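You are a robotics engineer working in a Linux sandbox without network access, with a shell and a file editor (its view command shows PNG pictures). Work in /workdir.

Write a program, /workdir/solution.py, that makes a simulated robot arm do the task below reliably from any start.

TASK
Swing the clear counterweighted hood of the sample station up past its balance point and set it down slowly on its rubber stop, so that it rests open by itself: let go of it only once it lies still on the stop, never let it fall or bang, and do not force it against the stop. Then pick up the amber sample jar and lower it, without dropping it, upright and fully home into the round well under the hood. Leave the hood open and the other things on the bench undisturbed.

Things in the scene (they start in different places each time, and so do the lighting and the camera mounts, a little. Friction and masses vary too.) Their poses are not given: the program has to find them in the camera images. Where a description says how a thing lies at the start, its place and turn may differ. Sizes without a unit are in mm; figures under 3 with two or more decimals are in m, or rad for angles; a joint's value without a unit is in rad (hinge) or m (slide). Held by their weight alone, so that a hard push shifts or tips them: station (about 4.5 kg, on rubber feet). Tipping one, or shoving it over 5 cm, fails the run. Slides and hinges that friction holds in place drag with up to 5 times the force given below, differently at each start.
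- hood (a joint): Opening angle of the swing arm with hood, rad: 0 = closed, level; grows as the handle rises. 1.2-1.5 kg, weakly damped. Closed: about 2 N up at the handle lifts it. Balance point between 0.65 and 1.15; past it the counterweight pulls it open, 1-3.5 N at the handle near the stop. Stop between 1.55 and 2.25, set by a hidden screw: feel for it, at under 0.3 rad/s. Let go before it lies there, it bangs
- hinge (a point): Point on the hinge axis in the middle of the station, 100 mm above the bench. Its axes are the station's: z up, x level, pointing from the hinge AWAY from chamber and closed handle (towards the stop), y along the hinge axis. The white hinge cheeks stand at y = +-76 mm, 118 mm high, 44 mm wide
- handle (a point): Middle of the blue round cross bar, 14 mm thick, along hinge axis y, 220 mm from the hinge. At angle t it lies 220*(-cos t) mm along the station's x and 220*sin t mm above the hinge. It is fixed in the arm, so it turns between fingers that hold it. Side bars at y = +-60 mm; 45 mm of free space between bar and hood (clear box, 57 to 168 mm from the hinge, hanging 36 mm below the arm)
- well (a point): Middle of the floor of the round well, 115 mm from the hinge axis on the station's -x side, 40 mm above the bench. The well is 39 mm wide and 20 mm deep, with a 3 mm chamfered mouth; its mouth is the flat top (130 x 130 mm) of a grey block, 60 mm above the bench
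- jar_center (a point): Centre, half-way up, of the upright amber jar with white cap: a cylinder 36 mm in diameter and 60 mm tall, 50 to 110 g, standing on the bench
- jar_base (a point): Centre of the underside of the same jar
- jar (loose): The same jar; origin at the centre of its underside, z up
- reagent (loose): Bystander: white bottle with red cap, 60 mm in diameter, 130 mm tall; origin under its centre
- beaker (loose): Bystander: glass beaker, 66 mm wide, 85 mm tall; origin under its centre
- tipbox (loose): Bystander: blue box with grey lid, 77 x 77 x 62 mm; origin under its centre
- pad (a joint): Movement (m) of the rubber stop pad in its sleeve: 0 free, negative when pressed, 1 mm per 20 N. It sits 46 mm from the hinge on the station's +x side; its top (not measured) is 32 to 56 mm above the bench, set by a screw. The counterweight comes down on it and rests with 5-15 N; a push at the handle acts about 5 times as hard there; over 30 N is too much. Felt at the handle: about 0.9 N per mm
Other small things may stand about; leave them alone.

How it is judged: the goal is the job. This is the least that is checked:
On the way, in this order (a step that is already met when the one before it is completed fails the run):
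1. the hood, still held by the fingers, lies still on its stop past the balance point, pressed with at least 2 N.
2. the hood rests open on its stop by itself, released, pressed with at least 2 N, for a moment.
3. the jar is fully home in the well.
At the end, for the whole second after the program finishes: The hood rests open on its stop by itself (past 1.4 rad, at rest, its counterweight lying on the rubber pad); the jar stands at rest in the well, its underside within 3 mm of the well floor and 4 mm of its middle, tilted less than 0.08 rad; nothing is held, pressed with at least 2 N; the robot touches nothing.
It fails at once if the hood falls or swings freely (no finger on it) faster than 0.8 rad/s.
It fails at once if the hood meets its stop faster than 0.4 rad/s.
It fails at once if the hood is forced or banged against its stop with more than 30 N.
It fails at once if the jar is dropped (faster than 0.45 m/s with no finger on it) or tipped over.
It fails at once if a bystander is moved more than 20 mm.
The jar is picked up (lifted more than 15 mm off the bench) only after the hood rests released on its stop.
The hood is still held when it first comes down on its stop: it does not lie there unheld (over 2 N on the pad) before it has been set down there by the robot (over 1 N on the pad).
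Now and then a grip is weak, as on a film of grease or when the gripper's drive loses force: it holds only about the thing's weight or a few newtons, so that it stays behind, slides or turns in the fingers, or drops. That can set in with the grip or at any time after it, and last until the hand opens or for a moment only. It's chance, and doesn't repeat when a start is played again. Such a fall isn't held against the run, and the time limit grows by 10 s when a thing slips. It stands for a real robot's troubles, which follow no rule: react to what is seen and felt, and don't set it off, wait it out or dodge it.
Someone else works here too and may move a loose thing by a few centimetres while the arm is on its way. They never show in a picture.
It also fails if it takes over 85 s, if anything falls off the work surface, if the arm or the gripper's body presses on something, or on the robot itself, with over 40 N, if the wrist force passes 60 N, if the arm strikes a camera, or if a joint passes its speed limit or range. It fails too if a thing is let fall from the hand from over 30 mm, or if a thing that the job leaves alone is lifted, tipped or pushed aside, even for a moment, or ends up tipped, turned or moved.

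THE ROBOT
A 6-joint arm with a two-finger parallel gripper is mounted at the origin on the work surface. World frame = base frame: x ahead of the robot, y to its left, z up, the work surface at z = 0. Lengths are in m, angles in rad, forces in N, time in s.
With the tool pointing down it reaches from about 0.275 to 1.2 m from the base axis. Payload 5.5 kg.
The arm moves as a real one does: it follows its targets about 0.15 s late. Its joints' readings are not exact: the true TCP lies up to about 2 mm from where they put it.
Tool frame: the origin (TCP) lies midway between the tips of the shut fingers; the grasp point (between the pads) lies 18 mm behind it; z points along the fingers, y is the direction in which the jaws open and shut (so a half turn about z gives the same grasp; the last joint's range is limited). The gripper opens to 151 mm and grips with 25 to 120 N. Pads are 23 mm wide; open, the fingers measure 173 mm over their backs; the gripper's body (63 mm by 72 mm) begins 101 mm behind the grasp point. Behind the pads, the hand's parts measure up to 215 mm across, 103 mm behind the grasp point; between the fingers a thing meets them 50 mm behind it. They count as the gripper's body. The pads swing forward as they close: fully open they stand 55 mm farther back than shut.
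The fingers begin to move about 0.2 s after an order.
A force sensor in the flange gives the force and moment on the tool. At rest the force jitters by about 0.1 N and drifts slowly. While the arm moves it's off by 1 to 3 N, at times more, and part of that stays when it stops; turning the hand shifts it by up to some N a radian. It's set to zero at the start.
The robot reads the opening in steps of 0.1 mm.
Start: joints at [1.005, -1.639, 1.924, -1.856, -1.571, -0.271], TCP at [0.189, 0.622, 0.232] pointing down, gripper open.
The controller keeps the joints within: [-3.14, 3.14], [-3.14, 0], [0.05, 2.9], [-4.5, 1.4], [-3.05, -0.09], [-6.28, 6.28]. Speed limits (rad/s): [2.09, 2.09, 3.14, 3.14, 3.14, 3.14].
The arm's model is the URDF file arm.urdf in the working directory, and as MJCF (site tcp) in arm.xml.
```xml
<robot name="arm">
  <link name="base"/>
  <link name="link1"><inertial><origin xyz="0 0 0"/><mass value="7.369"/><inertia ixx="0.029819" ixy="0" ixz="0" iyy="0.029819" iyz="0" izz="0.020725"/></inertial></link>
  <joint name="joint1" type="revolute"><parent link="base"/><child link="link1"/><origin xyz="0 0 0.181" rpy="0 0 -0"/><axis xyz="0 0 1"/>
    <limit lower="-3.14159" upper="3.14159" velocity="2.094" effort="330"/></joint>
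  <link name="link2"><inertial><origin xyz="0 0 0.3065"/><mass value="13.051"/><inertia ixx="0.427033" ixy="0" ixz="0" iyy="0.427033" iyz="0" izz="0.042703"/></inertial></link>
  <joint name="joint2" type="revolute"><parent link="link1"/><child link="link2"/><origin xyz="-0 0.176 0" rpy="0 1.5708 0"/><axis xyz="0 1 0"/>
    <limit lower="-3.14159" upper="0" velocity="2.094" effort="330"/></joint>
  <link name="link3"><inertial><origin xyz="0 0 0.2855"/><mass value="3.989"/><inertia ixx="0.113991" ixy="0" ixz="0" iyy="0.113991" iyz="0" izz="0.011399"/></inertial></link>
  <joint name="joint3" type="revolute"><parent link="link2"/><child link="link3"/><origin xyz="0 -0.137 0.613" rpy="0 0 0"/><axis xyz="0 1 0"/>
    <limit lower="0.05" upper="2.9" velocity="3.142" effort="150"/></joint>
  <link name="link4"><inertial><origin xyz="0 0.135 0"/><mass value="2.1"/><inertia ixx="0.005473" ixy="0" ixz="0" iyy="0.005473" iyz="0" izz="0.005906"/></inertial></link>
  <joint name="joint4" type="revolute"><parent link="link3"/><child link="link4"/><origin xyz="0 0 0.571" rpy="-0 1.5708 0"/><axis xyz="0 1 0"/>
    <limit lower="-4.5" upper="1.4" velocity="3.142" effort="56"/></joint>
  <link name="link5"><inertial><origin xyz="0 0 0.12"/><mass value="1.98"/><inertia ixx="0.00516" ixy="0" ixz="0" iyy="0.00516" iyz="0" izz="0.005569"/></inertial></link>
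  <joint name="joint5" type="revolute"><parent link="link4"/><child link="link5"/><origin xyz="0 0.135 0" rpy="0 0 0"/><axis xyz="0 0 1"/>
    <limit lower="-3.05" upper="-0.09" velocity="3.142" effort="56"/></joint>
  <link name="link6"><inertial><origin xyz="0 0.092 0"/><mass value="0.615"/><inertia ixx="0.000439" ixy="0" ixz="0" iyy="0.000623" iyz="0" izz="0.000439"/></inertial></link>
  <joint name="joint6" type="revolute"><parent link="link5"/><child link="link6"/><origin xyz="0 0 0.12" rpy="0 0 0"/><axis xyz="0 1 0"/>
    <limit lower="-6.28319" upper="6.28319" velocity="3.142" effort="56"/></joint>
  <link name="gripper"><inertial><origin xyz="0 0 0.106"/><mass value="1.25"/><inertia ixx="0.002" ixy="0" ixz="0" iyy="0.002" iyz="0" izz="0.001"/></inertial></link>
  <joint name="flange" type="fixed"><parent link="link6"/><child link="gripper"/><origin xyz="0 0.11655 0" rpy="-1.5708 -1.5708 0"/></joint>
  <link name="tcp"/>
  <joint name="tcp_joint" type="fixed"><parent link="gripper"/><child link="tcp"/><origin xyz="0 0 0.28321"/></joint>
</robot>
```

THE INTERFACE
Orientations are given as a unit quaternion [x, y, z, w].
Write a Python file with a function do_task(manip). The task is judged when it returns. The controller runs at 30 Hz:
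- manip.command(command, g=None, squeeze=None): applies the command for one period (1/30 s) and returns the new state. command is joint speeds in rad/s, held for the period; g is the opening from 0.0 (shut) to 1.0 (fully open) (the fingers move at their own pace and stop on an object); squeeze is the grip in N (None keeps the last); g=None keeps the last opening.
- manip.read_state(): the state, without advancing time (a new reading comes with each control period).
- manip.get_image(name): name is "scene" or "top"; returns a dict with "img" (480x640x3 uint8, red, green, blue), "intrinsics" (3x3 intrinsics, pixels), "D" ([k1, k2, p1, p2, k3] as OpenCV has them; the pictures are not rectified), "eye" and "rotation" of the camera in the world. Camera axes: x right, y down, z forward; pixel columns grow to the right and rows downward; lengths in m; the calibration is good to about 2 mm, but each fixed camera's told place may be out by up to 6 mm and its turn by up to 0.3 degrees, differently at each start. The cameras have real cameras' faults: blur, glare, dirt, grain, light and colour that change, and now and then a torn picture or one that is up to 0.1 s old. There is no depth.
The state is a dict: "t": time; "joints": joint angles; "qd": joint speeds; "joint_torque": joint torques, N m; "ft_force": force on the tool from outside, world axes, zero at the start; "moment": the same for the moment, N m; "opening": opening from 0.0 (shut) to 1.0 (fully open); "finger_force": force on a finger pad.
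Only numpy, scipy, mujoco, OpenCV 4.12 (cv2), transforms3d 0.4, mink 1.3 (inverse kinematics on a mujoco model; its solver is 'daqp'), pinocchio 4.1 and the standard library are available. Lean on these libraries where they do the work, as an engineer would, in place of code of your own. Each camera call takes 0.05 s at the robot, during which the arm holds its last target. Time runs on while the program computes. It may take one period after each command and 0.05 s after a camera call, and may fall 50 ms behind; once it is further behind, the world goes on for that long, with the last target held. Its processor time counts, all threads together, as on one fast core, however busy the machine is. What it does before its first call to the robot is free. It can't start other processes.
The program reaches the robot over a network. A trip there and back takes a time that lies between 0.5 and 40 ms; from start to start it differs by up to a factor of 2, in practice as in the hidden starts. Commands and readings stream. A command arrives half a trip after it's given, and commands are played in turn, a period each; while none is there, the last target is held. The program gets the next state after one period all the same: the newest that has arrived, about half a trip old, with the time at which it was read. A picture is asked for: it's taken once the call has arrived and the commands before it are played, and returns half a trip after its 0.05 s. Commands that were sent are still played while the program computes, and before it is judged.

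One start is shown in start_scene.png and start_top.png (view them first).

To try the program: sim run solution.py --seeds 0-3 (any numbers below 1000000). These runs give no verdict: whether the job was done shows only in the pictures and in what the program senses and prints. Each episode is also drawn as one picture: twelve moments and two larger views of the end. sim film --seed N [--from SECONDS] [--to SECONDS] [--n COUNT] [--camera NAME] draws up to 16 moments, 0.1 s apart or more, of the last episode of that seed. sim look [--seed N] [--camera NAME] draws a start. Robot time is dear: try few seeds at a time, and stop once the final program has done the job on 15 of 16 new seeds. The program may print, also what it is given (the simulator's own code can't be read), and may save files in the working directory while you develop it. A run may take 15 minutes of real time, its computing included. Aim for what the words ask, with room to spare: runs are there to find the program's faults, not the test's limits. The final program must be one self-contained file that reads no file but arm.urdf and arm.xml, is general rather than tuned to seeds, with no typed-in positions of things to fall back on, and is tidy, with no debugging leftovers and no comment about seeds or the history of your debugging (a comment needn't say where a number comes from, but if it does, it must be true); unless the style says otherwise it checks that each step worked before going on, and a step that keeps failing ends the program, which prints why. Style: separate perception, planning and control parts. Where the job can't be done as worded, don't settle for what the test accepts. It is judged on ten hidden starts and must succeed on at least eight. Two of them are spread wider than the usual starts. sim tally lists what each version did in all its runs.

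```bash
cd /workdir; ls -la; cat arm.xml; sim --help; nproc
```

View /workdir/start_scene.png

View /workdir/start_top.png

```text
total 876
drwxr-xr-x  3 agent agent   4096 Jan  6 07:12 .
drwxr-xr-x 23 root  root    4096 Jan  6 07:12 ..
-rw-r--r--  1 agent agent   2863 Jan  1  1970 arm.urdf
-rw-r--r--  1 agent agent   1917 Jan  1  1970 arm.xml
drwxr-xr-x  2 agent agent   4096 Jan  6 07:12 pics
-rw-r--r--  1 agent agent 520793 Jan  1  1970 start_scene.png
-rw-r--r--  1 agent agent 348639 Jan  1  1970 start_top.png
<mujoco model="arm">
  <compiler angle="radian" eulerseq="XYZ"/>
  <worldbody>
    <body name="link1" pos="0 0 0.181" euler="0 0 -0">
      <joint name="joint1" axis="0 0 1" range="-3.14159 3.14159" armature="7.42"/>
      <inertial pos="0 0 0" mass="7.369" fullinertia="0.029819 0.029819 0.020725 0 0 0"/>
      <body name="link2" pos="-0 0.176 0" euler="0 1.5708 0">
        <joint name="joint2" axis="0 1 0" range="-3.14159 0" armature="7.43"/>
        <inertial pos="0 0 0.3065" mass="13.051" fullinertia="0.427033 0.427033 0.042703 0 0 0"/>
        <body name="link3" pos="0 -0.137 0.613" euler="0 0 0">
          <joint name="joint3" axis="0 1 0" range="0.05 2.9" armature="2.79"/>
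          <inertial pos="0 0 0.2855" mass="3.989" fullinertia="0.113991 0.113991 0.011399 0 0 0"/>
          <body name="link4" pos="0 0 0.571" euler="-0 1.5708 0">
            <joint name="joint4" axis="0 1 0" range="-4.5 1.4" armature="0.85"/>
            <inertial pos="0 0.135 0" mass="2.1" fullinertia="0.005473 0.005473 0.005906 0 0 0"/>
            <body name="link5" pos="0 0.135 0" euler="0 0 0">
              <joint name="joint5" axis="0 0 1" range="-3.05 -0.09" armature="0.842"/>
              <inertial pos="0 0 0.12" mass="1.98" fullinertia="0.00516 0.00516 0.005569 0 0 0"/>
              <body name="link6" pos="0 0 0.12" euler="0 0 0">
                <joint name="joint6" axis="0 1 0" range="-6.28319 6.28319" armature="0.833"/>
                <inertial pos="0 0.092 0" mass="0.615" fullinertia="0.000439 0.000623 0.000439 0 0 0"/>
                <body name="gripper" pos="0 0.11655 0" euler="-1.5708 -1.5708 0">
                  <inertial pos="0 0 0.106" mass="1.25" diaginertia="0.002 0.002 0.001"/>
                  <site name="tcp" pos="0 0 0.28321"/>
                </body>
              </body>
            </body>
          </body>
        </body>
      </body>
    </body>
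  </worldbody>
</mujoco>usage: sim [-h] {run,look,film,tally} ...

positional arguments:
  {run,look,film,tally}

options:
  -h, --help            show this help message and exit
4
```

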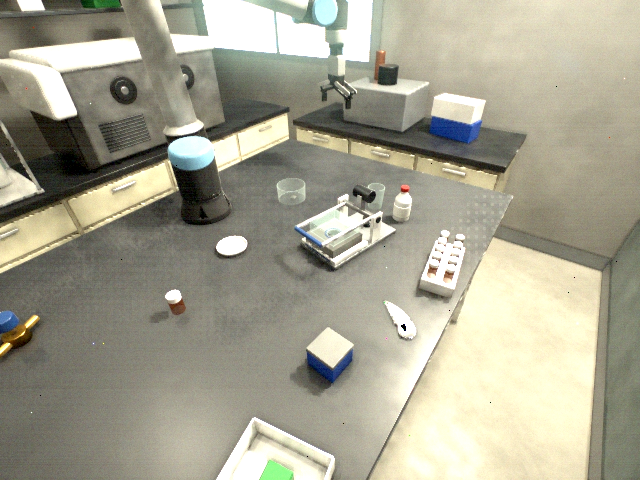

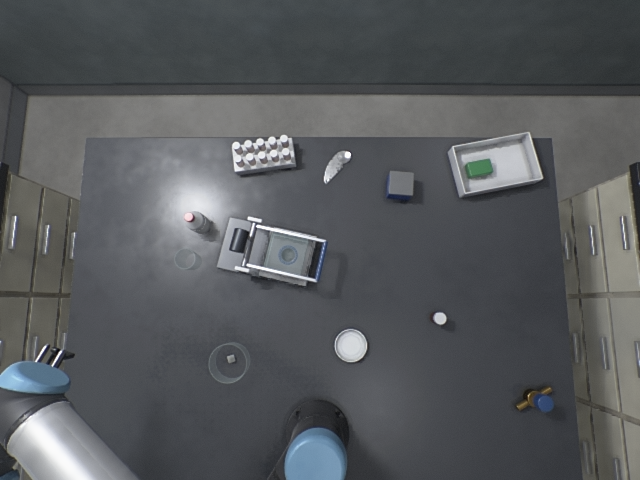

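```bash
cd /workdir; for c in run look film tally; do sim $c --help; done; ls pics; python -c "
import cv2
for n,b in (('scene',(280,170,420,280)),('top',(200,195,340,305))):
    im=cv2.imread(f'start_{n}.png')[b[1]:b[3],b[0]:b[2]]
    cv2.imwrite(f'/tmp/z_{n}.png',cv2.resize(im,None,fx=7,fy=7,interpolation=cv2.INTER_CUBIC))
"
```

View /tmp/z_scene.png

View /tmp/z_top.png

```text
usage: sim run [-h] [--seeds SEEDS] [--film] program

positional arguments:
  program

options:
  -h, --help     show this help message and exit
  --seeds SEEDS
  --film
usage: sim look [-h] [--seed SEED] [--camera CAMERA]

options:
  -h, --help       show this help message and exit
  --seed SEED
  --camera CAMERA
usage: sim film [-h] [--seed SEED] [--from START] [--to STOP] [--n N]
                [--camera CAMERA]

options:
  -h, --help       show this help message and exit
  --seed SEED
  --from START
  --to STOP
  --n N
  --camera CAMERA
usage: sim tally [-h] [program]

positional arguments:
  program

options:
  -h, --help  show this help message and exit
```

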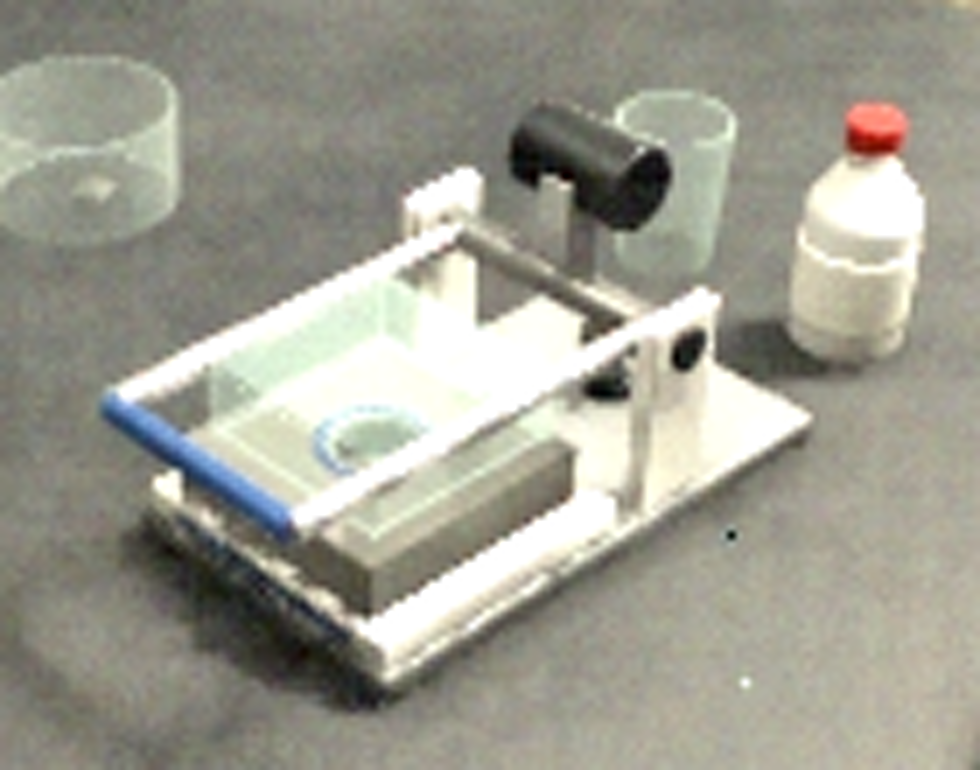

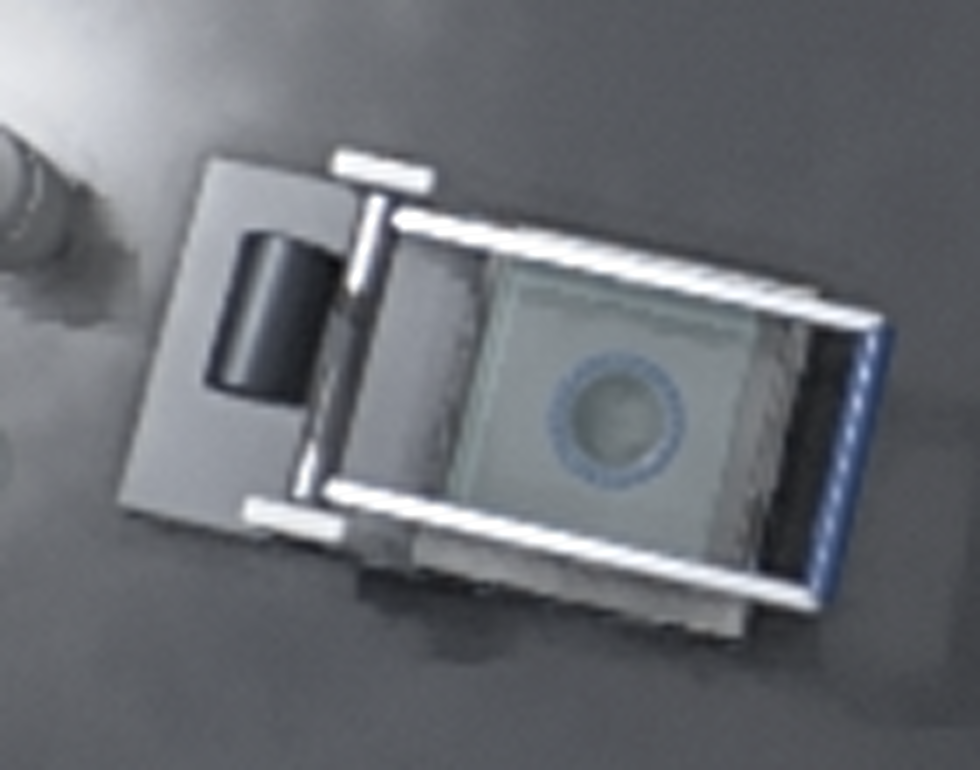

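```bash
cd /workdir; mkdir -p dev/data; cat > dev/cap.py <<'E'
import numpy as np, pickle, time, os
def do_task(manip):
    s=manip.read_state()
    out={'s':s}
    for n in ('top','scene'):
        out[n]=[manip.get_image(n) for _ in range(4)]
    k=len(os.listdir('/workdir/dev/data'))
    tag='%06d'%(int(abs(out['top'][0]['eye'][0])*1e7)%1000000)
    pickle.dump(out,open(f'/workdir/dev/data/{tag}.pkl','wb'))
    print('tag',tag,manip.read_state())
    for n in ('top','scene'):
        print({k:np.round(v,4).tolist() for k,v in out[n][0].items() if k!='img'})
E
time sim run dev/cap.py --seeds 0-3; ls dev/data pics; sim look --seed 5
```

```text
seed 0: ran (1.76 s)
  peaks (forces smoothed over 0.04 s; joint_speed as a share of its limit): {'wrist_N': 0.03, 'joint_speed': 0.0}
  printed:
    tag 057078 {'t': 0.4583, 'joints': array([ 1.00499342, -1.63868944,  1.92420352, -1.8563005 , -1.5708073 ,
           -0.27100392]), 'qd': array([ 3.91190950e-04, -4.73543084e-04,  3.74693631e-04, -1.79098327e-03,
           -1.22933088e-04,  3.99399484e-05]), 'joint_torque': array([ 3.31242479e-03, -4.04884695e+01, -4.72256194e+01, -4.52356832e+00,
            8.65747163e-03,  1.27826902e-02]), 'ft_force': array([ 0.05602888, -0.18665105,  0.08988501]), 'moment': array([-0.00353446,  0.00505798,  0.00014396]), 'finger_force': 0.0, 'opening': 1.0}
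    {'intrinsics': [[392.7, 0.0, 324.58], [0.0, 392.06, 242.39], [0.0, 0.0, 1.0]], 'D': [-0.054, 0.0604, -0.0001, 0.0004, -0.0197], 'eye': [0.4057, -0.0365, 1.2614], 'rotation': [-0.703, 0.7081, -0.0474, 0.0458]}
    {'intrinsics': [[330.2667, 0.0, 319.5], [0.0, 330.2667, 239.5], [0.0, 0.0, 1.0]], 'D': [-0.0033, 0.0014, 0.0, 0.0, 0.0], 'eye': [0.9832, -0.6353, 0.7129], 'rotation': [0.8639, 0.2766, -0.1277, -0.4011]}
seed 1: ran (1.77 s)
  peaks (forces smoothed over 0.04 s; joint_speed as a share of its limit): {'wrist_N': 0.03, 'joint_speed': 0.0}
  printed:
    tag 882017 {'t': 0.4667, 'joints': array([ 1.00499595, -1.63870012,  1.92420359, -1.8562929 , -1.57080592,
           -0.27099703]), 'qd': array([-0.00035763, -0.00018766, -0.00103117, -0.00042645,  0.00080474,
           -0.00043124]), 'joint_torque': array([-1.46061705e-02, -4.04791287e+01, -4.72210681e+01, -4.52111446e+00,
            1.06915779e-02,  1.27643931e-02]), 'ft_force': array([-0.02382492,  0.19799524,  0.14856703]), 'moment': array([-0.00264426, -0.01041859,  0.00994038]), 'finger_force': 0.0, 'opening': 1.0}
    {'intrinsics': [[392.7, 0.0, 324.58], [0.0, 392.06, 242.39], [0.0, 0.0, 1.0]], 'D': [-0.054, 0.0604, -0.0001, 0.0004, -0.0197], 'eye': [0.3882, -0.0259, 1.2825], 'rotation': [-0.6982, 0.7125, -0.0488, 0.0505]}
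    {'intrinsics': [[330.2667, 0.0, 319.5], [0.0, 330.2667, 239.5], [0.0, 0.0, 1.0]], 'D': [-0.0033, 0.0014, 0.0, 0.0, 0.0], 'eye': [0.986, -0.6567, 0.6745], 'rotation': [0.8564, 0.2689, -0.128, -0.4218]}
seed 2: ran (1.76 s)
  peaks (forces smoothed over 0.04 s; joint_speed as a share of its limit): {'wrist_N': 0.03, 'joint_speed': 0.0}
  printed:
    tag 996311 {'t': 0.4583, 'joints': array([ 1.00499944, -1.6387103 ,  1.92420444, -1.85630186, -1.5707992 ,
           -0.27100825]), 'qd': array([-1.42535052e-03, -2.65819391e-06,  4.84432126e-04, -3.45883207e-05,
           -6.71827039e-05, -6.26560656e-04]), 'joint_torque': array([ 1.60912220e-02, -4.04889755e+01, -4.71822287e+01, -4.52862801e+00,
            8.35274803e-03,  2.28387802e-03]), 'ft_force': array([ 0.06065354,  0.07347849, -0.06812508]), 'moment': array([ 0.00293741,  0.0002042 , -0.00051533]), 'finger_force': 0.0, 'opening': 1.0}
    {'intrinsics': [[392.7, 0.0, 324.58], [0.0, 392.06, 242.39], [0.0, 0.0, 1.0]], 'D': [-0.054, 0.0604, -0.0001, 0.0004, -0.0197], 'eye': [0.3996, -0.009, 1.2878], 'rotation': [0.7111, -0.6997, 0.0569, -0.0393]}
    {'intrinsics': [[330.2667, 0.0, 319.5], [0.0, 330.2667, 239.5], [0.0, 0.0, 1.0]], 'D': [-0.0033, 0.0014, 0.0, 0.0, 0.0], 'eye': [1.0025, -0.6291, 0.6987], 'rotation': [0.8645, 0.2749, -0.1374, -0.3978]}
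seed 3: ran (1.76 s)
  peaks (forces smoothed over 0.04 s; joint_speed as a share of its limit): {'wrist_N': 0.03, 'joint_speed': 0.0}
  printed:
    tag 126609 {'t': 0.4583, 'joints': array([ 1.00499638, -1.63869192,  1.92420063, -1.85630039, -1.57080237,
           -0.27100726]), 'qd': array([-0.00080789,  0.00085507,  0.00117119,  0.00018831, -0.00050791,
           -0.00062083]), 'joint_torque': array([ 4.86061117e-03, -4.04935519e+01, -4.71981685e+01, -4.53898374e+00,
            3.26628976e-03,  5.22124102e-03]), 'ft_force': array([-0.03697927,  0.16980494,  0.01411105]), 'moment': array([ 0.00838324, -0.00169053,  0.01792507]), 'finger_force': 0.0, 'opening': 1.0}
    {'intrinsics': [[392.7, 0.0, 324.58], [0.0, 392.06, 242.39], [0.0, 0.0, 1.0]], 'D': [-0.054, 0.0604, -0.0001, 0.0004, -0.0197], 'eye': [0.4127, -0.0258, 1.2887], 'rotation': [0.7141, -0.698, 0.0348, -0.0408]}
    {'intrinsics': [[330.2667, 0.0, 319.5], [0.0, 330.2667, 239.5], [0.0, 0.0, 1.0]], 'D': [-0.0033, 0.0014, 0.0, 0.0, 0.0], 'eye': [1.0017, -0.6446, 0.7], 'rotation': [0.8625, 0.2783, -0.132, -0.4015]}
4 run
dev/data:
057078.pkl
126609.pkl
882017.pkl
996311.pkl

pics:
picture: /workdir/pics/look_1.png

real	0m7.707s
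user	0m0.024s
sys	0m0.003s
```

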